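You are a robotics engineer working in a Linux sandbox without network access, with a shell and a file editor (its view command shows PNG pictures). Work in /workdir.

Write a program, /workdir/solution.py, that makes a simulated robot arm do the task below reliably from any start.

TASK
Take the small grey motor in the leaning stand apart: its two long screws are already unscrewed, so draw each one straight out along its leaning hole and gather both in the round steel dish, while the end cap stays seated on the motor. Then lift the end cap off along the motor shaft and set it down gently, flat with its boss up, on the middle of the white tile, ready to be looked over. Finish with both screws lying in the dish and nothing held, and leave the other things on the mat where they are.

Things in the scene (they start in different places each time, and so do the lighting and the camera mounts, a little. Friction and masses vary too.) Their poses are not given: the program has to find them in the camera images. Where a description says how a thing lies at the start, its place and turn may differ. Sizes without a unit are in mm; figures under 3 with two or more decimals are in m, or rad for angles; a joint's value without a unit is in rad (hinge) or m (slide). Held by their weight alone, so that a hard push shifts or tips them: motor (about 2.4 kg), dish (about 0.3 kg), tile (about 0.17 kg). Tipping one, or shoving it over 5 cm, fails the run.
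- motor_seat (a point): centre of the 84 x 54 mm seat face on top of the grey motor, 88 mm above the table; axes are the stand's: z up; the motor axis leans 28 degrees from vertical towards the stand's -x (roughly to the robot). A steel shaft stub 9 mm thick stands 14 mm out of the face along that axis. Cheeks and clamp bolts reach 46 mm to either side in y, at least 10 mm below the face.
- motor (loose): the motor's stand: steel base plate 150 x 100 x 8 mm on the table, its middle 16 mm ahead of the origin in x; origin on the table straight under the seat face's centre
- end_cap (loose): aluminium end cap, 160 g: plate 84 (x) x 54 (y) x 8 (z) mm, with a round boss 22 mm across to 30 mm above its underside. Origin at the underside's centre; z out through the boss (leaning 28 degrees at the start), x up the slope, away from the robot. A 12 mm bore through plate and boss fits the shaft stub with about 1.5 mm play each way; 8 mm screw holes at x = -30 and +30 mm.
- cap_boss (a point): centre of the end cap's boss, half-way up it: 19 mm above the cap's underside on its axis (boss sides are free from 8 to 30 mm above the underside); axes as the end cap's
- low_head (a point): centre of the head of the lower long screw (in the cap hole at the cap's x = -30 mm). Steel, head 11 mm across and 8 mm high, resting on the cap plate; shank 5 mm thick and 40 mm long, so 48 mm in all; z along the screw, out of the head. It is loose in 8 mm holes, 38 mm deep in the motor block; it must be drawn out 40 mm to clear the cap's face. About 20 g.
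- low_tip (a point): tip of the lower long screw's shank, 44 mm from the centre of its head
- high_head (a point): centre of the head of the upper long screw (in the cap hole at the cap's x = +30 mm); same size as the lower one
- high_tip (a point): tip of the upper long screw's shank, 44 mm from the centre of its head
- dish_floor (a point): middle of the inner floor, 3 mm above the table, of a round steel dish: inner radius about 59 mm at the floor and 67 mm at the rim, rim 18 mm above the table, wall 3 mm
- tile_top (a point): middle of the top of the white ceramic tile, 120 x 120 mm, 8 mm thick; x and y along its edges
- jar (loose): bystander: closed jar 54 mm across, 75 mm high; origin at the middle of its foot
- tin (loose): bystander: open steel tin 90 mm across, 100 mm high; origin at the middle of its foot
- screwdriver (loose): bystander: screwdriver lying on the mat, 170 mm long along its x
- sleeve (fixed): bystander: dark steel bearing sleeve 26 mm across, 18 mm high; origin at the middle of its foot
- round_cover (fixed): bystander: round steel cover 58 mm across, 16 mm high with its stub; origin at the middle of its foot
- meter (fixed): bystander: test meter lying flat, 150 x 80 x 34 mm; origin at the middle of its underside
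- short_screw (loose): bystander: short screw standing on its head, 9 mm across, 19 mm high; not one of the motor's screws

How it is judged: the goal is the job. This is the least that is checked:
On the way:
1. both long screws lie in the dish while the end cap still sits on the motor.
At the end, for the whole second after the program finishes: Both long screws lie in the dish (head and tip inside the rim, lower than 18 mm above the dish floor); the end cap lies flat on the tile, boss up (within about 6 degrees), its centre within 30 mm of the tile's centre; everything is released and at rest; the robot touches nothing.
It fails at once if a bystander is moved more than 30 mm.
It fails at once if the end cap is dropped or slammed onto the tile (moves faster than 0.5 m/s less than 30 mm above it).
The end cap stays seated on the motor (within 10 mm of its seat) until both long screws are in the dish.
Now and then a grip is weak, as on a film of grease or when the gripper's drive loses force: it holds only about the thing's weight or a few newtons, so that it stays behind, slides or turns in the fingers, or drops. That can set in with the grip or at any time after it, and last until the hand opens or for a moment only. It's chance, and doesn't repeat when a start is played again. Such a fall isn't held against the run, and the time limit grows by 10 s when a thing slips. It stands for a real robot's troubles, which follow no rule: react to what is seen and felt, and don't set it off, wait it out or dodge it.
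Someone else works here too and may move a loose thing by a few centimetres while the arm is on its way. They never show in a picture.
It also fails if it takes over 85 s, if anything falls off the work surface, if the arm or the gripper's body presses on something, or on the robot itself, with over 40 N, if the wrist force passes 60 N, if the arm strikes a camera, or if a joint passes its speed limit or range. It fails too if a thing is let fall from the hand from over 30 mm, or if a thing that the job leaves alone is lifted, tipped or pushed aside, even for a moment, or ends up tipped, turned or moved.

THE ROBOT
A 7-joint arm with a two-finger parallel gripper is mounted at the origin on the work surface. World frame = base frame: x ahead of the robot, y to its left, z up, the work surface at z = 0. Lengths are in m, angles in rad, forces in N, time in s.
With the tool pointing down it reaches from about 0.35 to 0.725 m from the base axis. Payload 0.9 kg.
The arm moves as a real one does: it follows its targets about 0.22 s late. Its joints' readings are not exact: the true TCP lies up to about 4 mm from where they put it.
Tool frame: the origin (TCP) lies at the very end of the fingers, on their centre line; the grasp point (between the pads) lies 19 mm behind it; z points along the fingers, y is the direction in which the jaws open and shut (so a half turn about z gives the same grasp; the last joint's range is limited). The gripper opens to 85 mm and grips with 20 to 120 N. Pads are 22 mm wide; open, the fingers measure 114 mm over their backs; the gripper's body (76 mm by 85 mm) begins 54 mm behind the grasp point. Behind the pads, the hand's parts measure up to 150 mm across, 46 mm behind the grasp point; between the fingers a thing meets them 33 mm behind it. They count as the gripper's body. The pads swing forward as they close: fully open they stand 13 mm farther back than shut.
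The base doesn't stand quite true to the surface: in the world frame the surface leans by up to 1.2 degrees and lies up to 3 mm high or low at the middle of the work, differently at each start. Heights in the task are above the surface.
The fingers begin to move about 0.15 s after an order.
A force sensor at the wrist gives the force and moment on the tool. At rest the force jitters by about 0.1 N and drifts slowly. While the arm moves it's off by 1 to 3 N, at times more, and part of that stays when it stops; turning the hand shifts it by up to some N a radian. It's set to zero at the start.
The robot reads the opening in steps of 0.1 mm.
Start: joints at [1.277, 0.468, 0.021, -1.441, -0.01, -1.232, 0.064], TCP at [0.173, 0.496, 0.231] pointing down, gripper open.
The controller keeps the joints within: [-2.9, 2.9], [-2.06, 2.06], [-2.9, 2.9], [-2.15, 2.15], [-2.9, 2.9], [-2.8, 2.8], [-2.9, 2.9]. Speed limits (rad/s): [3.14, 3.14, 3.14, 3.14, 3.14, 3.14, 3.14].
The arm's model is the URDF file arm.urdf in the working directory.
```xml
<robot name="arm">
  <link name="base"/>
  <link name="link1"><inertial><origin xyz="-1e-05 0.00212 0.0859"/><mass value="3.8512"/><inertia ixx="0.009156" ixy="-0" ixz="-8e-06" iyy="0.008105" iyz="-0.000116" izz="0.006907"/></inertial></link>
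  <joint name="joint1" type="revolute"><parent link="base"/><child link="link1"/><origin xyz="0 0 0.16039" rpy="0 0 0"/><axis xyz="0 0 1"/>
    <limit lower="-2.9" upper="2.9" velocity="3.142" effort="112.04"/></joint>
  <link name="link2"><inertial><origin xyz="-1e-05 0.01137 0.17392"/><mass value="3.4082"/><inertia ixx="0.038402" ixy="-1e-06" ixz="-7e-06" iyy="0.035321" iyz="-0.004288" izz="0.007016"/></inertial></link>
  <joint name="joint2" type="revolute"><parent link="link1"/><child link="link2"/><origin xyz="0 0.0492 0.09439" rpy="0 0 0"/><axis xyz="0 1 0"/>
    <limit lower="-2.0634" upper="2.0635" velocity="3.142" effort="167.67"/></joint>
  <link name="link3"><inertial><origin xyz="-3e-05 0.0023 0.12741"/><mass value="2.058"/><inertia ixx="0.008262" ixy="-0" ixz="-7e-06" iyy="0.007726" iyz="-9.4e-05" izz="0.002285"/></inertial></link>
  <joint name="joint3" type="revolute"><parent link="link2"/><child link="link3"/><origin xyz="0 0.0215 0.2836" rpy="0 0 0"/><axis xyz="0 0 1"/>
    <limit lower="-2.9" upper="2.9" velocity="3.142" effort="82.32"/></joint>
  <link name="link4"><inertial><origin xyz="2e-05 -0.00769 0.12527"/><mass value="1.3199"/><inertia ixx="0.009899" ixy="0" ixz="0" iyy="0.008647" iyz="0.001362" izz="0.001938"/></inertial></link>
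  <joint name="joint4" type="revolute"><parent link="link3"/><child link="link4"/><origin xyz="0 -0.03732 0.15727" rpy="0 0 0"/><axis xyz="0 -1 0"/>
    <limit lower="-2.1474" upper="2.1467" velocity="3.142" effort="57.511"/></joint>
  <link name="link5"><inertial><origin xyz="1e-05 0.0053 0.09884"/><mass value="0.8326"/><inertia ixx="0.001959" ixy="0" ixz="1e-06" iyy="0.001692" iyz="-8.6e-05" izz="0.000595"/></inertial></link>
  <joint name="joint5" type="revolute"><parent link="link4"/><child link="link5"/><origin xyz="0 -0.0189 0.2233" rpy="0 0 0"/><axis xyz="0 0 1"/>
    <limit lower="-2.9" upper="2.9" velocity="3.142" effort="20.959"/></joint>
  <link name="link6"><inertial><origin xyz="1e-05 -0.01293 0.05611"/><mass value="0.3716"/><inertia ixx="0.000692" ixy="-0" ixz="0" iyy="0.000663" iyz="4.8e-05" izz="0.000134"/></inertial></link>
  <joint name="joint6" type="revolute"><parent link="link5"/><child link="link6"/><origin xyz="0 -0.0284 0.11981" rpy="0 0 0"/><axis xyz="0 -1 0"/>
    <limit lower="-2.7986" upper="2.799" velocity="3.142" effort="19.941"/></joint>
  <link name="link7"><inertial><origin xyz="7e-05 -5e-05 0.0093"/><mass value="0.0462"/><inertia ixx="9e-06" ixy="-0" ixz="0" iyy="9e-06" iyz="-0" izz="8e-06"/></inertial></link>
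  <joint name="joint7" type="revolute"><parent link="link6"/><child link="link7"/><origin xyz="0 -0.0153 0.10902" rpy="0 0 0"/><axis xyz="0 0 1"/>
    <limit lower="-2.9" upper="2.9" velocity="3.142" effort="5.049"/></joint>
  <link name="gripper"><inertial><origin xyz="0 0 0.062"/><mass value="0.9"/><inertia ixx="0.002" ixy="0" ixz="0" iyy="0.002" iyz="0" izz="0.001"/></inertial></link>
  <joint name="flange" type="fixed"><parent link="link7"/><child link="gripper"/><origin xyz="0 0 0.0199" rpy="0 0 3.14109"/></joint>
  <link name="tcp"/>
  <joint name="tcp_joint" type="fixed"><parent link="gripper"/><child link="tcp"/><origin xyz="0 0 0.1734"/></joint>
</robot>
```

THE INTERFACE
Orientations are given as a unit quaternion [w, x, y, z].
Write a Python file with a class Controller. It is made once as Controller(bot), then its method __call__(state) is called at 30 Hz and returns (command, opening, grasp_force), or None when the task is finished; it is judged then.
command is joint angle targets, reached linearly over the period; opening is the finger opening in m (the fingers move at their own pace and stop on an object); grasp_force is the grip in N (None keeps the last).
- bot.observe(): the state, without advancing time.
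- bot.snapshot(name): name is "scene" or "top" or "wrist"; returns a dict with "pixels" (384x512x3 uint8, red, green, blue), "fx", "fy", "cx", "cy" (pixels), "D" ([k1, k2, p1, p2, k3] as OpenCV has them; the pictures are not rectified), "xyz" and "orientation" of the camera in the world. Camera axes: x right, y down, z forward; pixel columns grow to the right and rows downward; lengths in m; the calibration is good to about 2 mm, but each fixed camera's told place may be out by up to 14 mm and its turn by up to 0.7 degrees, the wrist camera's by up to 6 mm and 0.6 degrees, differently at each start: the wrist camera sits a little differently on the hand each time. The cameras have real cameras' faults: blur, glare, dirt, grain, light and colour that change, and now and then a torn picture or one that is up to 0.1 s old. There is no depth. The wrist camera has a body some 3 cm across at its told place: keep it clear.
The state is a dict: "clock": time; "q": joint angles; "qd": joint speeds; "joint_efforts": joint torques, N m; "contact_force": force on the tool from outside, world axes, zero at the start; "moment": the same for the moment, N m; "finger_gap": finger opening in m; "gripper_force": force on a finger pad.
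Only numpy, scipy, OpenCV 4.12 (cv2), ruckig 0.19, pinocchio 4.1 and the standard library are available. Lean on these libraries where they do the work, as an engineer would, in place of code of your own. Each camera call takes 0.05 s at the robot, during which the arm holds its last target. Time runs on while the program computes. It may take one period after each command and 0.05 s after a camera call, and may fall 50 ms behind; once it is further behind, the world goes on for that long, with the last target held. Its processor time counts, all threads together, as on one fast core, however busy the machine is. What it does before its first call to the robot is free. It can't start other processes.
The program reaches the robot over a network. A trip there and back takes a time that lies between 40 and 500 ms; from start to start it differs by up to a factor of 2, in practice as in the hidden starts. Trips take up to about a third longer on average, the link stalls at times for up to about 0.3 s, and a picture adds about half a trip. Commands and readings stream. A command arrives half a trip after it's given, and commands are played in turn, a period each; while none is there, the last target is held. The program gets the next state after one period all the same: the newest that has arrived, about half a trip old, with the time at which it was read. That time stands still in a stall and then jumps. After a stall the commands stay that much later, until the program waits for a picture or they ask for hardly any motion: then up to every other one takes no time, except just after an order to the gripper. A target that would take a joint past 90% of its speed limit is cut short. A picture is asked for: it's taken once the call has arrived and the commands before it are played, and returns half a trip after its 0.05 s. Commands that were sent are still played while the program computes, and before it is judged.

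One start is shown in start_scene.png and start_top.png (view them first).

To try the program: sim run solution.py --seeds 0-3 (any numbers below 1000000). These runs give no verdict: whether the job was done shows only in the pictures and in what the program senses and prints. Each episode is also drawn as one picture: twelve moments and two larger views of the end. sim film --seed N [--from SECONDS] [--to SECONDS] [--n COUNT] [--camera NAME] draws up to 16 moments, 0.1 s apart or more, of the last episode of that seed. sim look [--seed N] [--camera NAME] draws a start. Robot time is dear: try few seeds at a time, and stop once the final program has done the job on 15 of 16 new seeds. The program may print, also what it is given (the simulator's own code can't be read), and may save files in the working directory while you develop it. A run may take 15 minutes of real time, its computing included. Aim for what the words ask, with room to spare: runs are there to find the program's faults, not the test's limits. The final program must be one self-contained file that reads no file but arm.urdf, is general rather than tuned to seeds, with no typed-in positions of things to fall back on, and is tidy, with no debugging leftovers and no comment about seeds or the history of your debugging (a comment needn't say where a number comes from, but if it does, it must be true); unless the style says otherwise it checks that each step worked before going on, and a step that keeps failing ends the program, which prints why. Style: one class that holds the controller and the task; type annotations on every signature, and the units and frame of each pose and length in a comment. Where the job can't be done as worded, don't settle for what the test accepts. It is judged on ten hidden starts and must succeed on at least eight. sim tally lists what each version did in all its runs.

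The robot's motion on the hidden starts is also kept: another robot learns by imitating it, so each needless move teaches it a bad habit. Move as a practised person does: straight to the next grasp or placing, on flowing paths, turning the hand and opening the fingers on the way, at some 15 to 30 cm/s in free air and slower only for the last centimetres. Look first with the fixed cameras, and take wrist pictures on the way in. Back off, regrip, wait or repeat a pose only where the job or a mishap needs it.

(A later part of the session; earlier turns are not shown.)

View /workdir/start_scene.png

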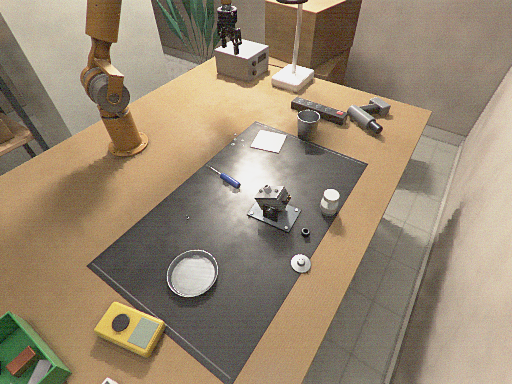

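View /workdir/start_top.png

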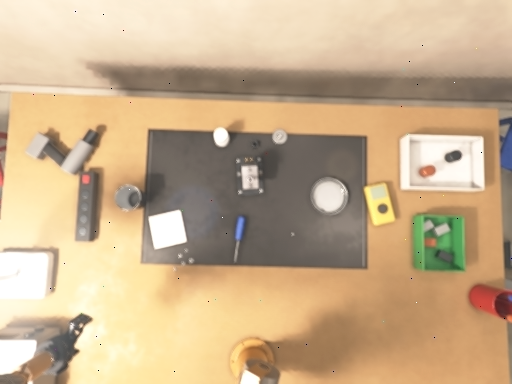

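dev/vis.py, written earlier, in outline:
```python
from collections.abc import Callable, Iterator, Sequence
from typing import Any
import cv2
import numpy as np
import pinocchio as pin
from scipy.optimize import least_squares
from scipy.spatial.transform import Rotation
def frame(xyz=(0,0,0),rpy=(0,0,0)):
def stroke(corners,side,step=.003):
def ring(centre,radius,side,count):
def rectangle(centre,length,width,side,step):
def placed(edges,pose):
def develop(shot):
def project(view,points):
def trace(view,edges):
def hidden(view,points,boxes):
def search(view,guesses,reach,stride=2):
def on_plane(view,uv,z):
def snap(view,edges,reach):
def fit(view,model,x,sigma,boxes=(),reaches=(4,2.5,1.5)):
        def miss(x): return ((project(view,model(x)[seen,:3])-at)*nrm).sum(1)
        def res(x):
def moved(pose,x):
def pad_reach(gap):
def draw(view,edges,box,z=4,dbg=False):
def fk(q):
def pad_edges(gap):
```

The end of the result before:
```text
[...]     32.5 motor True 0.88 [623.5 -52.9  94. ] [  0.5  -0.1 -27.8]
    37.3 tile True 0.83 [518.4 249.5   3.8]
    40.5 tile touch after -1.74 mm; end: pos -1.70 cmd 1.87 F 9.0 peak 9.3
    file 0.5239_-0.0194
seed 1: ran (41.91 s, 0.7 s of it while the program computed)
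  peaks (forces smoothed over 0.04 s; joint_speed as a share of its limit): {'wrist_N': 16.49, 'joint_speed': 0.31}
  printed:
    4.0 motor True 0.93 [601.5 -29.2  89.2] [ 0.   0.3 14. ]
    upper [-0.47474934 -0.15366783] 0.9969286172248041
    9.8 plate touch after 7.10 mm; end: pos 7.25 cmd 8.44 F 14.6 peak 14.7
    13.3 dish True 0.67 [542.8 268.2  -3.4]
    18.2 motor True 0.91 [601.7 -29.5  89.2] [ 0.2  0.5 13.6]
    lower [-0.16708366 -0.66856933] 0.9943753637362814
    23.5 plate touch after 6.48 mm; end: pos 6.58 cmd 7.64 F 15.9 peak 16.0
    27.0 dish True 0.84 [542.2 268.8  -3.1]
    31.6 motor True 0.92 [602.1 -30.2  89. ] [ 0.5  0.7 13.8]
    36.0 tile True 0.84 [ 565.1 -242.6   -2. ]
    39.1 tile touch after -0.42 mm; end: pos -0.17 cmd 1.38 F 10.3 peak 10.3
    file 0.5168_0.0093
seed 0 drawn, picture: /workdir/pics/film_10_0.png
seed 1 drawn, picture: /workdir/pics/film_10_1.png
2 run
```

View /workdir/pics/film_10_0.png

```bash
cd /workdir; cat > dev/show.py <<'E'
import sys,pickle,glob,cv2,numpy as np
rows=[]
for pat in sys.argv[1:]:
  for f in sorted(glob.glob(f'data/{pat}*.pkl')):
    o=pickle.load(open(f,'rb'));print(f)
    rows+=[cv2.resize(s['shot']['pixels'][40:340,150:470,::-1],None,fx=1.5,fy=1.5) for s in o['snaps'] if s['name']=='wrist'][1:]
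rows+=[rows[0]*0]*(-len(rows)%4)
cv2.imwrite('pics/v.png',np.vstack([np.hstack(rows[i:i+4]) for i in range(0,len(rows),4)]))
E
python dev/show.py a_
cat > dev/tr.py <<'E'
import sys,pickle,glob;sys.path.insert(0,'dev')
from vis import *
o=pickle.load(open(glob.glob(f'data/{sys.argv[1]}*.pkl')[0],'rb'));a,b=map(float,sys.argv[2:4]);k=int(sys.argv[4]) if len(sys.argv)>4 else 2
for st,c,op in o['trace'][::k]:
    if a<st['clock']<b:
        T=fk(st['q']);print('%.2f'%st['clock'],'cmd',(c[:3,3]*1e3).round(1),'lag',((c[:3,3]-T.translation)@T.rotation*1e3).round(1),'F',st['contact_force'].round(1),'Ft',(st['contact_force']@T.rotation).round(1),'op %.0f gap %.1f gf %.1f'%(op*1e3,st['finger_gap']*1e3,st['gripper_force']))
E
python dev/tr.py a_0.5239 10.5 16.5; python dev/tr.py a_0.5239 33.5 43 3
```

View /workdir/pics/v.png

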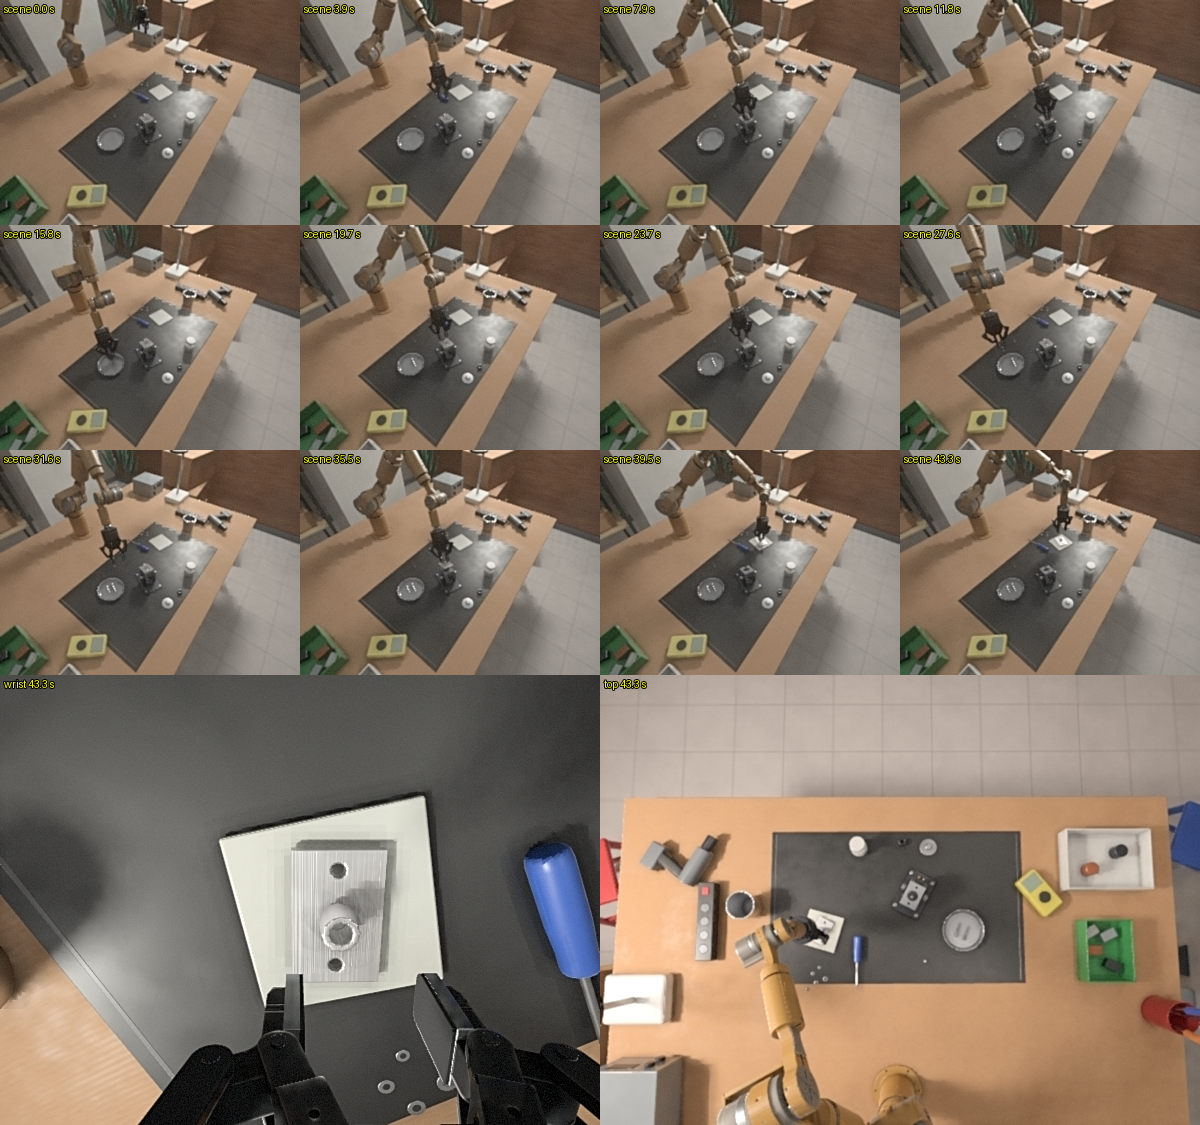

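```text
data/a_0.5168_0.0093.pkl
data/a_0.5239_-0.0194.pkl
10.52 cmd [645.7 -64.6 110.1] lag [-0.2  0.1  1.2] F [-8.1  2.  11.3] Ft [ -1.8   1.9 -13.8] op 26 gap 26.0 gf 6.8
10.57 cmd [645.7 -64.6 110.1] lag [-0.2  0.1  1.2] F [-8.2  2.  11.4] Ft [ -1.8   2.  -13.9] op 26 gap 26.0 gf 6.9
10.66 cmd [645.6 -64.6 110.3] lag [-0.2  0.1  0.9] F [-8.   1.9 11.4] Ft [ -1.6   2.  -13.8] op 26 gap 26.0 gf 6.9
10.72 cmd [645.1 -64.3 111.4] lag [-0.2  0.1 -0.3] F [-8.2  1.9 11.3] Ft [ -1.8   2.1 -13.9] op 26 gap 26.0 gf 6.9
10.79 cmd [644.4 -63.9 112.8] lag [-0.2  0.1 -1.9] F [-8.2  2.  11.4] Ft [ -1.8   2.  -13.9] op 26 gap 26.0 gf 6.9
10.84 cmd [644.2 -63.8 113.5] lag [-0.2  0.1 -2.6] F [-8.1  2.  11.4] Ft [ -1.8   1.9 -13.9] op 26 gap 26.0 gf 6.9
10.92 cmd [644.1 -63.8 113.5] lag [-0.2  0.1 -2.6] F [-8.1  2.  11.5] Ft [ -1.7   1.9 -13.9] op 0 gap 26.0 gf 6.9
10.98 cmd [644.1 -63.8 113.5] lag [-0.2  0.1 -2.6] F [-8.   2.1 11.4] Ft [ -1.7   1.9 -13.9] op 0 gap 26.0 gf 6.9
11.05 cmd [644.1 -63.8 113.5] lag [-0.2  0.1 -2.6] F [-8.1  2.1 11.4] Ft [ -1.8   1.9 -13.9] op 0 gap 26.0 gf 6.9
11.12 cmd [644.1 -63.8 113.5] lag [-0.2  0.1 -2.6] F [-8.2  2.  11.4] Ft [ -1.9   2.  -13.9] op 0 gap 26.0 gf 6.9
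11.18 cmd [644.1 -63.8 113.5] lag [-0.2  0.1 -2.6] F [-5.3  0.8  7.3] Ft [-1.1  1.7 -8.8] op 0 gap 26.0 gf 4.4
11.25 cmd [644.1 -63.8 113.5] lag [-0.9  0.7 -2.2] F [2.  3.4 7.8] Ft [ 3.9 -3.9 -6.8] op 0 gap 19.0 gf 3.1
11.32 cmd [644.1 -63.8 113.5] lag [-1.   0.6 -2.1] F [-6.3  0.6 11.1] Ft [  0.1   2.4 -12.5] op 0 gap 9.2 gf 24.6
11.38 cmd [643.7 -63.6 114.3] lag [-1.   0.6 -3. ] F [-4.5  0.3  7.6] Ft [-0.   1.8 -8.7] op 0 gap 9.0 gf 24.8
11.45 cmd [642.7 -63.  116.4] lag [-1.   0.5 -5.4] F [-4.5  0.6  7.7] Ft [-0.1  1.6 -8.8] op 0 gap 9.0 gf 24.9
11.51 cmd [641.6 -62.5 118.8] lag [-1.   0.5 -8. ] F [-4.4  0.5  7.7] Ft [-0.   1.5 -8.7] op 0 gap 9.0 gf 24.9
11.58 cmd [640.5 -61.9 121.1] lag [ -1.    0.5 -10.7] F [-4.4  0.5  7.7] Ft [-0.   1.6 -8.7] op 0 gap 9.0 gf 24.9
11.65 cmd [639.4 -61.3 123.4] lag [ -1.    0.5 -13.3] F [-1.2 -1.3  2.8] Ft [ 0.9  1.7 -2.7] op 0 gap 9.0 gf 24.4
11.72 cmd [638.  -60.6 126.5] lag [ -1.1   0.3 -16.1] F [ 0.8 -1.6  0.2] Ft [1.3 1.  0.5] op 0 gap 8.9 gf 24.3
11.78 cmd [635.9 -59.5 130.9] lag [ -0.8   0.2 -19.6] F [ 0.7 -2.   0.4] Ft [1.6 1.4 0.3] op 0 gap 8.9 gf 24.3
11.86 cmd [633.  -58.  136.9] lag [ -0.5   0.6 -23. ] F [ 0.3 -3.   0.6] Ft [1.8 2.5 0.3] op 0 gap 8.9 gf 24.3
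11.92 cmd [629.3 -56.1 144.7] lag [ -0.4   0.5 -29.1] F [ 1.9 -2.2  0.9] Ft [2.8 1.  0.5] op 0 gap 8.9 gf 24.3
11.98 cmd [625.3 -54.  153.1] lag [ -0.4   0.5 -35.4] F [ 1.4 -2.   0.4] Ft [2.1 1.1 0.7] op 0 gap 8.9 gf 24.3
12.05 cmd [621.3 -51.9 161.5] lag [ -0.2   0.5 -41.1] F [ 1.1 -1.5 -0.7] Ft [1.1 0.8 1.4] op 0 gap 8.9 gf 24.3
12.12 cmd [617.5 -50.2 169.2] lag [  0.    0.7 -44.3] F [ 1.8 -2.2 -0.1] Ft [2.2 1.1 1.3] op 0 gap 8.9 gf 24.3
12.18 cmd [613.7 -50.3 174.6] lag [ -0.2   2.6 -44.9] F [ 1.5 -1.7  0.4] Ft [2.1 0.8 0.6] op 0 gap 8.9 gf 24.3
12.25 cmd [609.4 -53.9 176.2] lag [ -1.2   7.8 -39.5] F [ 0.7 -0.3 -0.1] Ft [ 0.7 -0.1  0.5] op 0 gap 8.9 gf 24.4
12.32 cmd [603.8 -61.5 174.8] lag [ -3.2  17.1 -30.2] F [ 1.  -0.6 -0.3] Ft [0.9 0.1 0.8] op 0 gap 8.9 gf 24.4
12.38 cmd [596.2 -72.5 171.8] lag [ -6.1  30.6 -19.2] F [ 0.1 -0.2 -0.3] Ft [0.  0.2 0.4] op 0 gap 8.9 gf 24.4
12.43 cmd [587.  -86.1 168.1] lag [ -9.7  46.7 -10.5] F [ 0.  -0.2  1. ] Ft [ 0.6  0.2 -0.8] op 0 gap 8.9 gf 24.4
12.51 cmd [ 577.  -100.7  164.1] lag [-13.3  62.5  -0.5] F [0.3 1.  0.2] Ft [-0.1 -1.  -0.2] op 0 gap 8.9 gf 24.4
12.58 cmd [ 566.9 -115.5  160. ] lag [-15.7  75.6   6.5] F [1.  0.9 0.5] Ft [ 0.6 -1.3 -0.2] op 0 gap 8.9 gf 24.4
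12.66 cmd [ 556.8 -130.3  155.9] lag [-17.9  82.3  10.3] F [ 0.9 -1.2  1. ] Ft [ 1.6  0.7 -0.2] op 0 gap 8.9 gf 24.4
12.71 cmd [ 546.7 -145.1  151.9] lag [-20.6  90.8  12.3] F [ 0.2 -1.9  1.1] Ft [ 1.5  1.6 -0.4] op 0 gap 8.9 gf 24.4
12.78 cmd [ 536.7 -159.7  147.8] lag [-21.8  92.2  12.9] F [-0.8 -0.2  0.7] Ft [-0.2  0.6 -1. ] op 0 gap 8.9 gf 24.4
12.85 cmd [ 527.5 -173.3  144.1] lag [-22.3  92.4  12.9] F [-0.4 -0.6  0.6] Ft [ 0.2  0.7 -0.5] op 0 gap 8.9 gf 24.4
12.90 cmd [ 519.9 -184.4  141.1] lag [-22.8  92.9  12.8] F [ 0.3 -0.8 -0.8] Ft [0.2 0.6 1. ] op 0 gap 8.9 gf 24.4
12.98 cmd [ 514.6 -192.1  138.9] lag [-20.4  80.4  10.8] F [ 0.7 -2.3  1. ] Ft [ 1.9  1.8 -0.1] op 0 gap 8.9 gf 24.4
13.03 cmd [ 511.7 -196.4  137.8] lag [-18.7  72.4   9.6] F [ 1.1 -1.7  1.1] Ft [ 2.   1.1 -0.1] op 0 gap 8.9 gf 24.4
13.12 cmd [ 510.6 -197.9  137.3] lag [-13.9  52.9   6.8] F [-0.7 -0.   0.9] Ft [-0.1  0.3 -1.1] op 0 gap 8.9 gf 24.4
13.18 cmd [ 510.5 -198.2  137.3] lag [-9.7 37.3  4.8] F [ 0.4 -0.7  0.7] Ft [ 0.9  0.5 -0.3] op 0 gap 8.9 gf 24.4
13.25 cmd [ 510.5 -198.2  137.3] lag [-6.  23.7  3.2] F [ 0.5 -1.   0. ] Ft [0.8 0.7 0.4] op 0 gap 8.9 gf 24.4
13.32 cmd [ 510.5 -198.2  137.3] lag [-2.7 12.1  2. ] F [ 1.1 -2.3  0.1] Ft [1.7 1.7 0.8] op 0 gap 8.9 gf 24.4
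13.38 cmd [ 510.5 -198.2  137.3] lag [-1.   6.1  1.4] F [ 0.6 -1.5 -0.4] Ft [0.8 1.1 0.9] op 0 gap 8.9 gf 24.4
13.45 cmd [ 510.5 -198.2  137.3] lag [0.  2.1 1. ] F [ 0.  -0.5  1. ] Ft [ 0.7  0.5 -0.8] op 0 gap 8.9 gf 24.4
13.74 cmd [ 510.5 -198.2  137. ] lag [0.1 0.5 0.4] F [ 0.7 -0.9  0.2] Ft [1.  0.6 0.2] op 0 gap 8.9 gf 24.4
13.80 cmd [ 510.9 -198.5  135.2] lag [-0.4  0.6  2.2] F [ 0.5 -1.1  0.3] Ft [1.  0.8 0.1] op 0 gap 8.9 gf 24.4
13.88 cmd [ 511.8 -199.3  130.3] lag [-1.7  0.8  7. ] F [ 0.5 -0.8  0.3] Ft [0.8 0.6 0.1] op 0 gap 8.9 gf 24.4
13.94 cmd [ 513.3 -200.5  122.4] lag [-3.7  1.3 14.8] F [ 0.4 -0.8  0.3] Ft [0.7 0.6 0.1] op 0 gap 8.9 gf 24.4
14.02 cmd [ 515.  -201.9  113.2] lag [-6.3  1.9 24. ] F [ 0.3 -0.8  0.4] Ft [ 0.7  0.7 -0.1] op 0 gap 8.9 gf 24.4
14.07 cmd [ 516.8 -203.4  103.8] lag [-9.4  2.7 33.2] F [ 0.6 -0.5  1.3] Ft [ 1.2  0.2 -0.8] op 0 gap 8.9 gf 24.4
14.13 cmd [ 518.6 -204.8   94.4] lag [-12.3   3.8  41. ] F [ 0.3 -0.7  1. ] Ft [ 0.9  0.5 -0.7] op 0 gap 8.9 gf 24.4
14.21 cmd [ 520.3 -206.3   84.9] lag [-13.4   5.1  44.7] F [ 1.3 -0.6  1.1] Ft [ 1.8  0.  -0.4] op 0 gap 8.9 gf 24.4
14.27 cmd [ 522.1 -207.8   75.5] lag [-13.6   5.2  47.7] F [ 0.5 -1.9  0.2] Ft [1.2 1.6 0.4] op 0 gap 8.9 gf 24.4
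14.33 cmd [ 523.9 -209.2   66.1] lag [-12.9   4.4  48.9] F [ 0.6 -0.8  1.3] Ft [ 1.4  0.5 -0.8] op 0 gap 8.9 gf 24.4
14.42 cmd [ 525.6 -210.7   56.9] lag [-11.    3.8  46.9] F [ 1.1 -1.3 -0.1] Ft [1.3 0.8 0.7] op 0 gap 8.9 gf 24.4
14.48 cmd [ 527.1 -211.9   49. ] lag [-9.4  4.  45.6] F [ 0.3 -0.4  1. ] Ft [ 0.8  0.2 -0.7] op 0 gap 8.9 gf 24.4
14.55 cmd [ 528.  -212.6   44.1] lag [-7.2  4.  41.2] F [ 1.2 -0.8 -0.1] Ft [1.2 0.2 0.7] op 0 gap 8.9 gf 24.4
14.61 cmd [ 527.7 -212.6   41.8] lag [-6.2  3.7 35. ] F [ 0.7 -1.5  0.8] Ft [ 1.5  1.1 -0.2] op 0 gap 8.9 gf 24.4
14.68 cmd [ 526.  -211.9   40.2] lag [-6.3  3.  26.4] F [ 0.6 -0.9  0.1] Ft [0.8 0.6 0.3] op 0 gap 8.9 gf 24.4
14.74 cmd [ 524.  -211.    38.8] lag [-6.7  2.2 18.1] F [ 0.3 -1.4 -0.2] Ft [0.7 1.2 0.5] op 0 gap 8.9 gf 24.4
14.81 cmd [ 522.  -210.2   37.3] lag [-7.7  1.3 11.4] F [ 1.  -0.3  0.7] Ft [ 1.2 -0.2 -0.2] op 0 gap 8.9 gf 24.4
14.88 cmd [ 520.  -209.3   35.8] lag [-9.4  0.8  6.8] F [ 0.8 -1.9 -0.9] Ft [0.9 1.4 1.4] op 0 gap 8.9 gf 24.4
14.94 cmd [ 518.1 -208.5   34.4] lag [-11.5   0.6   4.3] F [ 0.1 -1.4 -0.1] Ft [0.5 1.2 0.4] op 0 gap 8.9 gf 24.4
15.01 cmd [ 516.1 -207.6   32.9] lag [-14.6   0.8   3.1] F [ 0.7 -1.2  0.1] Ft [1.  0.8 0.4] op 0 gap 8.9 gf 24.4
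15.08 cmd [ 514.1 -206.7   31.4] lag [-15.6   0.2   2.5] F [ 0.2 -0.2  1.9] Ft [ 1.1  0.1 -1.6] op 0 gap 8.9 gf 24.5
15.14 cmd [ 512.1 -205.9   30. ] lag [-16.1  -0.4   2.5] F [-0.2 -0.3  2.9] Ft [ 1.2  0.4 -2.7] op 0 gap 8.9 gf 24.6
15.20 cmd [ 510.2 -205.    28.5] lag [-16.6  -1.    2.5] F [ 0.9 -0.8  3.7] Ft [ 2.8  0.4 -2.8] op 0 gap 8.9 gf 24.6
15.28 cmd [ 508.2 -204.2   27.1] lag [-16.3  -1.2   2.4] F [ 1.3 -0.7  4. ] Ft [ 3.1  0.1 -2.9] op 0 gap 8.9 gf 24.6
15.33 cmd [ 506.2 -203.3   25.6] lag [-16.4  -1.2   2.3] F [ 0.8 -1.   3.1] Ft [ 2.4  0.6 -2.2] op 0 gap 8.9 gf 24.6
15.40 cmd [ 504.3 -202.5   24.1] lag [-15.7  -1.    2.2] F [ 1.2 -1.6  4.2] Ft [ 3.4  1.  -2.9] op 0 gap 8.9 gf 24.6
15.47 cmd [ 503.  -201.9   23.2] lag [-14.2  -0.8   1.9] F [ 0.9 -1.3  3.4] Ft [ 2.8  0.9 -2.4] op 0 gap 8.9 gf 24.7
15.54 cmd [ 502.8 -201.8   23. ] lag [-11.1  -0.5   1.5] F [ 0.9 -1.8  3.2] Ft [ 2.8  1.3 -2.2] op 0 gap 8.9 gf 24.7
15.61 cmd [ 502.8 -201.8   23. ] lag [-8.3 -0.3  1.1] F [ 1.9 -1.5  3.6] Ft [ 3.7  0.6 -2.1] op 26 gap 8.9 gf 24.7
15.68 cmd [ 502.8 -201.8   23. ] lag [-5.6 -0.1  0.7] F [ 2.  -1.3  3. ] Ft [ 3.5  0.4 -1.6] op 26 gap 8.9 gf 24.7
15.74 cmd [ 502.8 -201.8   23. ] lag [-3.2 -0.1  0.4] F [ 2.  -1.1  3.5] Ft [ 3.6  0.2 -2.1] op 26 gap 8.9 gf 24.7
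15.82 cmd [ 502.8 -201.8   23. ] lag [-1.4 -0.   0.2] F [ 1.1 -1.1  3.1] Ft [ 2.7  0.6 -2.1] op 26 gap 8.9 gf 24.8
15.88 cmd [ 502.8 -201.8   23.1] lag [-0.2 -0.  -0. ] F [ 0.8 -0.8  0.2] Ft [1.1 0.4 0.3] op 26 gap 12.5 gf 0.0
16.15 cmd [ 502.8 -201.8   24. ] lag [ 1.2 -0.1 -1. ] F [ 0.7 -0.8  0.4] Ft [1.  0.5 0.1] op 26 gap 26.0 gf 0.0
16.23 cmd [ 502.8 -201.8   27.4] lag [ 2.6 -0.1 -4.1] F [ 0.7 -0.8  0.4] Ft [1.1 0.5 0.1] op 26 gap 26.0 gf 0.0
16.28 cmd [ 502.8 -201.8   34.8] lag [  5.9  -0.  -10.7] F [ 0.5 -0.8  0.4] Ft [0.9 0.5 0. ] op 26 gap 26.0 gf 0.0
16.36 cmd [ 502.8 -201.8   46.4] lag [ 11.1  -0.  -21.1] F [ 0.7 -0.8  0.5] Ft [ 1.1  0.5 -0.1] op 26 gap 26.0 gf 0.0
16.40 cmd [ 502.8 -201.8   61.4] lag [ 17.8  -0.  -34.5] F [ 0.4 -1.   0.5] Ft [ 0.9  0.7 -0.1] op 26 gap 26.0 gf 0.0
16.49 cmd [ 503.1 -200.9   78.3] lag [ 25.6  -0.9 -49. ] F [ 0.9 -0.7 -0.1] Ft [0.9 0.3 0.6] op 26 gap 26.0 gf 0.0
33.55 cmd [611.9 -47.  118.5] lag [ 1.3 -0.6 16.5] F [ 0.5 -1.6  0.7] Ft [ 1.4  1.1 -0.1] op 40 gap 40.0 gf 0.0
33.67 cmd [613.5 -47.8 115. ] lag [ 0.4 -0.3 14.4] F [ 1.  -1.2  1.2] Ft [ 1.9  0.6 -0.4] op 40 gap 40.0 gf 0.0
33.76 cmd [615.2 -48.7 111.5] lag [ 0.1 -0.  14.4] F [ 1.1 -1.2 -0. ] Ft [1.3 0.6 0.7] op 40 gap 40.0 gf 0.0
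33.86 cmd [616.8 -49.5 108.1] lag [ 0.   0.2 14.2] F [ 1.4 -1.3  1. ] Ft [ 2.1  0.5 -0. ] op 40 gap 40.0 gf 0.0
33.96 cmd [617.6 -49.9 106.4] lag [-0.   0.2 12.2] F [ 0.5 -1.2  1.1] Ft [ 1.4  0.8 -0.5] op 40 gap 40.0 gf 0.0
34.06 cmd [617.8 -50.  106.2] lag [-0.   0.1  8.5] F [ 1.1 -1.2  0.9] Ft [ 1.8  0.5 -0.1] op 40 gap 40.0 gf 0.0
34.17 cmd [618.6 -50.4 104.4] lag [0.  0.1 6.3] F [ 0.2 -1.3  0.3] Ft [0.9 1.1 0.1] op 40 gap 40.0 gf 0.0
34.27 cmd [618.9 -50.5 103.7] lag [ 0.2 -0.1  4.5] F [ 0.6 -1.4  0.4] Ft [1.3 0.9 0.2] op 40 gap 40.0 gf 0.0
34.36 cmd [618.9 -50.5 103.7] lag [ 0.  -0.1  3.3] F [ 0.9 -0.9  0.7] Ft [ 1.4  0.4 -0. ] op 0 gap 40.0 gf 0.0
34.46 cmd [618.9 -50.5 103.7] lag [-0.1  0.1  1.9] F [ 0.7 -0.9  0.6] Ft [ 1.2  0.5 -0. ] op 0 gap 40.0 gf 0.0
34.56 cmd [618.9 -50.5 103.7] lag [0.  0.  0.7] F [ 0.1 -0.8  0.7] Ft [ 0.7  0.6 -0.4] op 0 gap 40.0 gf 0.0
34.67 cmd [618.9 -50.5 103.7] lag [ 0.  -0.   0.2] F [ 0.7 -0.8  0.9] Ft [ 1.3  0.4 -0.3] op 0 gap 25.4 gf 0.0
34.76 cmd [618.8 -50.5 104. ] lag [-0.1  0.   0. ] F [-7.9  2.3 12.1] Ft [ -1.4   1.5 -14.5] op 0 gap 19.9 gf 41.3
34.86 cmd [617.5 -49.8 106.7] lag [-0.1  0.  -3.1] F [-8.1  2.5 12.1] Ft [ -1.6   1.5 -14.6] op 0 gap 19.9 gf 41.3
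34.96 cmd [615.8 -49.  110.2] lag [-0.1  0.  -7.1] F [-8.   2.2 12.1] Ft [ -1.5   1.6 -14.5] op 0 gap 19.9 gf 41.3
35.04 cmd [613.4 -47.8 115.3] lag [ -0.1   0.  -12.8] F [-8.1  2.5 12.1] Ft [ -1.6   1.5 -14.6] op 0 gap 19.9 gf 41.3
35.16 cmd [609.4 -45.7 123.6] lag [ -0.2  -0.  -22.1] F [ 1.  -1.3 -1.5] Ft [0.6 0.7 2. ] op 0 gap 19.9 gf 39.5
35.27 cmd [603.6 -42.6 135.5] lag [ -0.5   0.2 -33. ] F [ 1.1 -3.1 -1.1] Ft [1.6 2.2 2.1] op 0 gap 19.9 gf 39.5
35.36 cmd [596.5 -35.6 147.3] lag [ -3.5  -2.7 -42.5] F [ 1.2 -2.5 -0.6] Ft [1.7 1.6 1.6] op 0 gap 19.9 gf 39.5
35.46 cmd [588.2 -21.1 154.7] lag [-12.2 -11.8 -46.8] F [-0.1 -2.3 -1.4] Ft [0.3 2.1 1.7] op 0 gap 19.9 gf 39.5
35.56 cmd [580.2   0.7 154.5] lag [-26.9 -26.8 -42.6] F [ 1.7 -2.3 -1.2] Ft [1.7 1.3 2.2] op 0 gap 19.9 gf 39.5
35.66 cmd [572.3  26.4 150.4] lag [-44.  -43.7 -33.6] F [ 1.  -1.6 -0.7] Ft [1.1 1.  1.4] op 0 gap 19.9 gf 39.5
35.74 cmd [564.3  52.5 146. ] lag [-58.9 -58.1 -26.7] F [ 0.6 -0.5 -1.7] Ft [-0.1  0.2  1.8] op 0 gap 19.9 gf 39.6
35.85 cmd [556.3  78.7 141.6] lag [-66.1 -68.7 -19.2] F [-0.2 -0.4 -1.4] Ft [-0.6  0.5  1.3] op 0 gap 19.9 gf 39.5
35.94 cmd [548.3 104.9 137.2] lag [-71.2 -74.1 -15.6] F [ 0.6 -0.3 -0.4] Ft [ 0.4 -0.   0.6] op 0 gap 19.9 gf 39.5
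36.05 cmd [540.3 131.1 132.8] lag [-71.8 -73.8 -11.5] F [ 1.  -0.2 -0.1] Ft [ 0.9 -0.3  0.5] op 0 gap 19.9 gf 39.5
36.15 cmd [532.3 157.2 128.4] lag [-73.3 -74.   -7.4] F [-1.2 -1.2 -1.6] Ft [-1.   1.6  1.4] op 0 gap 19.9 gf 39.5
36.25 cmd [524.3 183.4 124. ] lag [-74.8 -73.7  -2.9] F [-0.2 -0.9 -2.3] Ft [-0.4  0.9  2.2] op 0 gap 19.9 gf 39.5
36.35 cmd [516.4 209.6 119.6] lag [-75.2 -73.7   0.5] F [-1.3 -3.7 -1.4] Ft [0.3 3.9 1.5] op 0 gap 19.9 gf 39.5
36.47 cmd [508.5 235.2 115.3] lag [-71.6 -70.    3.9] F [ 0.4 -1.6 -1.9] Ft [0.7 1.2 2.1] op 0 gap 19.9 gf 39.5
36.56 cmd [502.1 256.1 111.8] lag [-69.4 -67.8   6.4] F [ 1.6 -2.1 -1.6] Ft [2.1 1.1 2. ] op 0 gap 19.9 gf 39.5
36.66 cmd [498.4 268.4 109.7] lag [-58.8 -57.5   8.2] F [ 0.9 -1.1 -2.7] Ft [0.9 0.5 2.9] op 0 gap 19.9 gf 39.5
36.76 cmd [497.2 272.4 109. ] lag [-42.3 -41.4   8.3] F [-0.6 -0.5 -1.8] Ft [-0.5  0.7  1.7] op 0 gap 19.9 gf 39.5
36.85 cmd [497.1 272.6 109. ] lag [-26.5 -26.1   7. ] F [-0.6 -1.2 -1.3] Ft [-0.1  1.4  1.3] op 0 gap 19.9 gf 39.5
36.97 cmd [497.1 272.6 109. ] lag [-11.7 -11.6   4.4] F [ 0.9  0.3 -1.9] Ft [ 0.6 -0.6  1.9] op 0 gap 19.9 gf 39.5
37.06 cmd [497.1 272.6 109. ] lag [-5.3 -5.3  2.4] F [ 0.8 -1.2 -1.9] Ft [1.2 0.7 1.9] op 0 gap 19.9 gf 39.5
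37.48 cmd [497.2 272.6 108.8] lag [-0.4 -0.5  0.5] F [ 0.7 -1.4 -1.8] Ft [1.3 0.9 1.8] op 0 gap 19.9 gf 39.5
37.59 cmd [498.4 271.2 105.3] lag [1.5 0.3 3.9] F [ 0.8 -1.3 -1.8] Ft [1.4 0.7 1.8] op 0 gap 19.9 gf 39.5
37.68 cmd [501.8 267.5  95.4] lag [ 6.4  2.1 13.6] F [ 0.6 -1.3 -1.7] Ft [1.1 0.8 1.7] op 0 gap 19.9 gf 39.5
37.78 cmd [506.2 262.7  82.7] lag [12.8  4.2 25.9] F [ 0.7 -1.3 -1.3] Ft [1.2 0.8 1.3] op 0 gap 19.9 gf 39.5
37.89 cmd [510.8 257.8  69.8] lag [18.4  7.4 36.1] F [ 0.1 -1.1 -0.4] Ft [0.6 1.  0.4] op 0 gap 19.9 gf 39.5
37.98 cmd [515.  253.2  57.5] lag [21.1 10.5 43. ] F [ 1.4 -0.8 -0.8] Ft [1.7 0.1 0.8] op 0 gap 19.9 gf 39.5
38.08 cmd [517.7 250.2  48.7] lag [19.2  8.8 39.8] F [ 0.7 -1.3  0. ] Ft [ 1.3  0.8 -0. ] op 0 gap 19.9 gf 39.5
38.17 cmd [518.4 249.5  43.1] lag [14.7  6.1 33.6] F [-0.5 -1.2 -0.4] Ft [0.1 1.3 0.4] op 0 gap 19.9 gf 39.5
38.27 cmd [518.4 249.5  39.1] lag [ 8.8  3.4 25.2] F [ 0.3 -0.  -2.8] Ft [ 0.3 -0.1  2.8] op 0 gap 19.9 gf 39.5
38.38 cmd [518.4 249.5  35.1] lag [ 3.7  1.1 18.5] F [ 0.6 -2.  -1.1] Ft [1.5 1.4 1.1] op 0 gap 19.9 gf 39.5
38.48 cmd [518.4 249.5  31.1] lag [ 1.4  0.3 15.7] F [ 0.7 -0.7 -1.5] Ft [0.9 0.3 1.5] op 0 gap 19.9 gf 39.5
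38.58 cmd [518.4 249.5  28.1] lag [ 0.6  0.3 13.9] F [ 0.2 -0.8 -2.1] Ft [0.6 0.6 2.1] op 0 gap 19.9 gf 39.5
38.68 cmd [518.4 249.5  27.8] lag [ 0.3  0.3 10. ] F [ 1.2 -0.9 -2. ] Ft [1.5 0.3 2. ] op 0 gap 19.9 gf 39.5
38.77 cmd [518.4 249.5  27.8] lag [0.2 0.3 6.3] F [ 1.4 -0.8 -1.6] Ft [1.6 0.  1.6] op 0 gap 19.9 gf 39.5
38.88 cmd [518.4 249.5  27.8] lag [0.2 0.1 2.5] F [ 0.2 -1.4 -1.9] Ft [0.8 1.1 1.9] op 0 gap 19.9 gf 39.5
38.99 cmd [518.4 249.5  27.8] lag [-0.1  0.2  1.7] F [-1.2 -1.3  9.4] Ft [-0.4  1.7 -9.4] op 0 gap 19.9 gf 40.7
39.08 cmd [518.4 249.5  27.8] lag [-0.3  0.5  1.8] F [-1.1 -1.5  9.1] Ft [-0.3  1.8 -9.1] op 0 gap 19.9 gf 40.7
39.19 cmd [518.4 249.5  27.8] lag [-0.4  0.6  1.8] F [-1.2 -1.5  9. ] Ft [-0.3  1.8 -9. ] op 0 gap 19.9 gf 40.7
39.28 cmd [518.4 249.5  27.7] lag [-0.5  0.6  1.8] F [-1.3 -1.6  9.2] Ft [-0.3  2.  -9.2] op 0 gap 19.9 gf 40.7
39.38 cmd [518.4 249.5  27.4] lag [-0.5  0.7  2.1] F [-1.  -1.6  9.1] Ft [-0.1  1.9 -9.1] op 0 gap 19.9 gf 40.7
39.49 cmd [518.4 249.5  27.1] lag [-0.5  0.7  2.4] F [-1.1 -1.6  9.1] Ft [-0.2  2.  -9.1] op 0 gap 19.9 gf 40.7
39.58 cmd [518.4 249.5  26.8] lag [-0.5  0.7  2.7] F [-1.2 -1.6  9.1] Ft [-0.3  2.  -9.1] op 0 gap 19.9 gf 40.7
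39.67 cmd [518.4 249.5  26.5] lag [-0.6  0.8  3. ] F [-1.1 -1.6  9.3] Ft [-0.2  1.9 -9.3] op 0 gap 19.9 gf 40.7
39.77 cmd [518.4 249.5  26.2] lag [-0.6  0.8  3.3] F [-1.7 -1.5 12.1] Ft [ -0.7   2.1 -12.1] op 0 gap 19.9 gf 40.9
39.88 cmd [518.4 249.5  26. ] lag [-0.7  0.9  3.5] F [-2.  -1.9 14.4] Ft [ -0.8   2.6 -14.4] op 0 gap 19.9 gf 41.2
39.98 cmd [518.4 249.5  25.9] lag [-0.7  0.9  3.6] F [-2.6 -2.  15.3] Ft [ -1.3   3.  -15.3] op 0 gap 19.9 gf 41.3
40.09 cmd [518.4 249.5  25.9] lag [-0.8  1.1  3.6] F [-2.8 -1.5 17.9] Ft [ -1.7   2.6 -17.9] op 0 gap 19.9 gf 41.6
40.17 cmd [518.4 249.5  25.9] lag [-0.8  1.1  3.6] F [-3.1 -1.7 18.4] Ft [ -1.9   2.9 -18.4] op 0 gap 19.9 gf 41.6
40.27 cmd [518.4 249.5  25.9] lag [-1.   1.2  3.6] F [-2.6 -2.  18.2] Ft [ -1.3   2.9 -18.2] op 0 gap 19.9 gf 41.6
40.38 cmd [518.4 249.5  25.9] lag [-1.   1.2  3.6] F [-2.7 -2.2 18.1] Ft [ -1.3   3.2 -18.1] op 0 gap 19.9 gf 41.7
40.47 cmd [518.4 249.5  25.9] lag [-1.   1.2  3.6] F [-2.7 -2.2 18.2] Ft [ -1.3   3.1 -18.2] op 0 gap 19.9 gf 41.7
40.58 cmd [518.4 249.5  26.6] lag [-1.   1.2  2.9] F [-2.8 -2.3 18.2] Ft [ -1.3   3.3 -18.2] op 0 gap 19.9 gf 41.7
40.68 cmd [518.4 249.5  28.8] lag [-1.   1.2  0.6] F [-2.8 -2.5 18.3] Ft [ -1.2   3.4 -18.3] op 0 gap 19.9 gf 41.7
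40.78 cmd [518.4 249.5  29.5] lag [-1.   1.2 -0.1] F [-2.7 -2.3 18.2] Ft [ -1.3   3.2 -18.2] op 0 gap 19.9 gf 41.7
40.88 cmd [518.4 249.5  29.5] lag [-1.   1.2 -0. ] F [-3.2 -1.8 18.3] Ft [ -1.9   3.  -18.3] op 45 gap 19.9 gf 41.7
40.98 cmd [518.4 249.5  29.5] lag [-1.   1.2 -0. ] F [-2.7 -1.7 17.6] Ft [ -1.6   2.8 -17.6] op 45 gap 19.9 gf 41.6
41.08 cmd [518.4 249.5  29.5] lag [-0.9  1.2 -0. ] F [-0.9 -0.9 16.3] Ft [ -0.3   1.2 -16.3] op 45 gap 19.9 gf 41.5
41.19 cmd [518.4 249.5  30.4] lag [-0.7  0.8 -1.3] F [ 1.2 -0.8  0.6] Ft [ 1.4  0.1 -0.6] op 45 gap 34.4 gf 0.0
41.28 cmd [518.4 249.5  36.9] lag [-0.4  0.4 -7.8] F [ 0.9 -1.  -0.1] Ft [1.3 0.5 0.1] op 45 gap 44.8 gf 0.0
41.38 cmd [518.4 249.5  49.8] lag [ -0.3   0.1 -20.7] F [ 0.6 -1.   0. ] Ft [ 1.   0.6 -0. ] op 45 gap 45.0 gf 0.0
41.48 cmd [518.4 249.5  64.5] lag [  0.1  -0.5 -35.4] F [ 1.1 -0.4 -0.4] Ft [ 1.1 -0.2  0.4] op 45 gap 45.0 gf 0.0
41.59 cmd [518.4 249.5  79.2] lag [  1.3  -2.1 -47. ] F [ 0.2 -2.  -0.9] Ft [1.1 1.7 0.9] op 45 gap 45.0 gf 0.0
41.67 cmd [518.4 249.5  92.1] lag [  1.5  -2.  -51.7] F [ 0.1 -1.8 -0.8] Ft [0.9 1.6 0.8] op 45 gap 45.0 gf 0.0
41.77 cmd [518.4 249.5  98.6] lag [  0.7  -0.8 -43.9] F [-0.2 -1.2 -0.2] Ft [0.3 1.1 0.2] op 45 gap 45.0 gf 0.0
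41.88 cmd [518.4 249.5  99.5] lag [  0.2  -0.1 -28.6] F [-0.2 -1.1  0.8] Ft [ 0.3  1.1 -0.8] op 45 gap 45.0 gf 0.0
```

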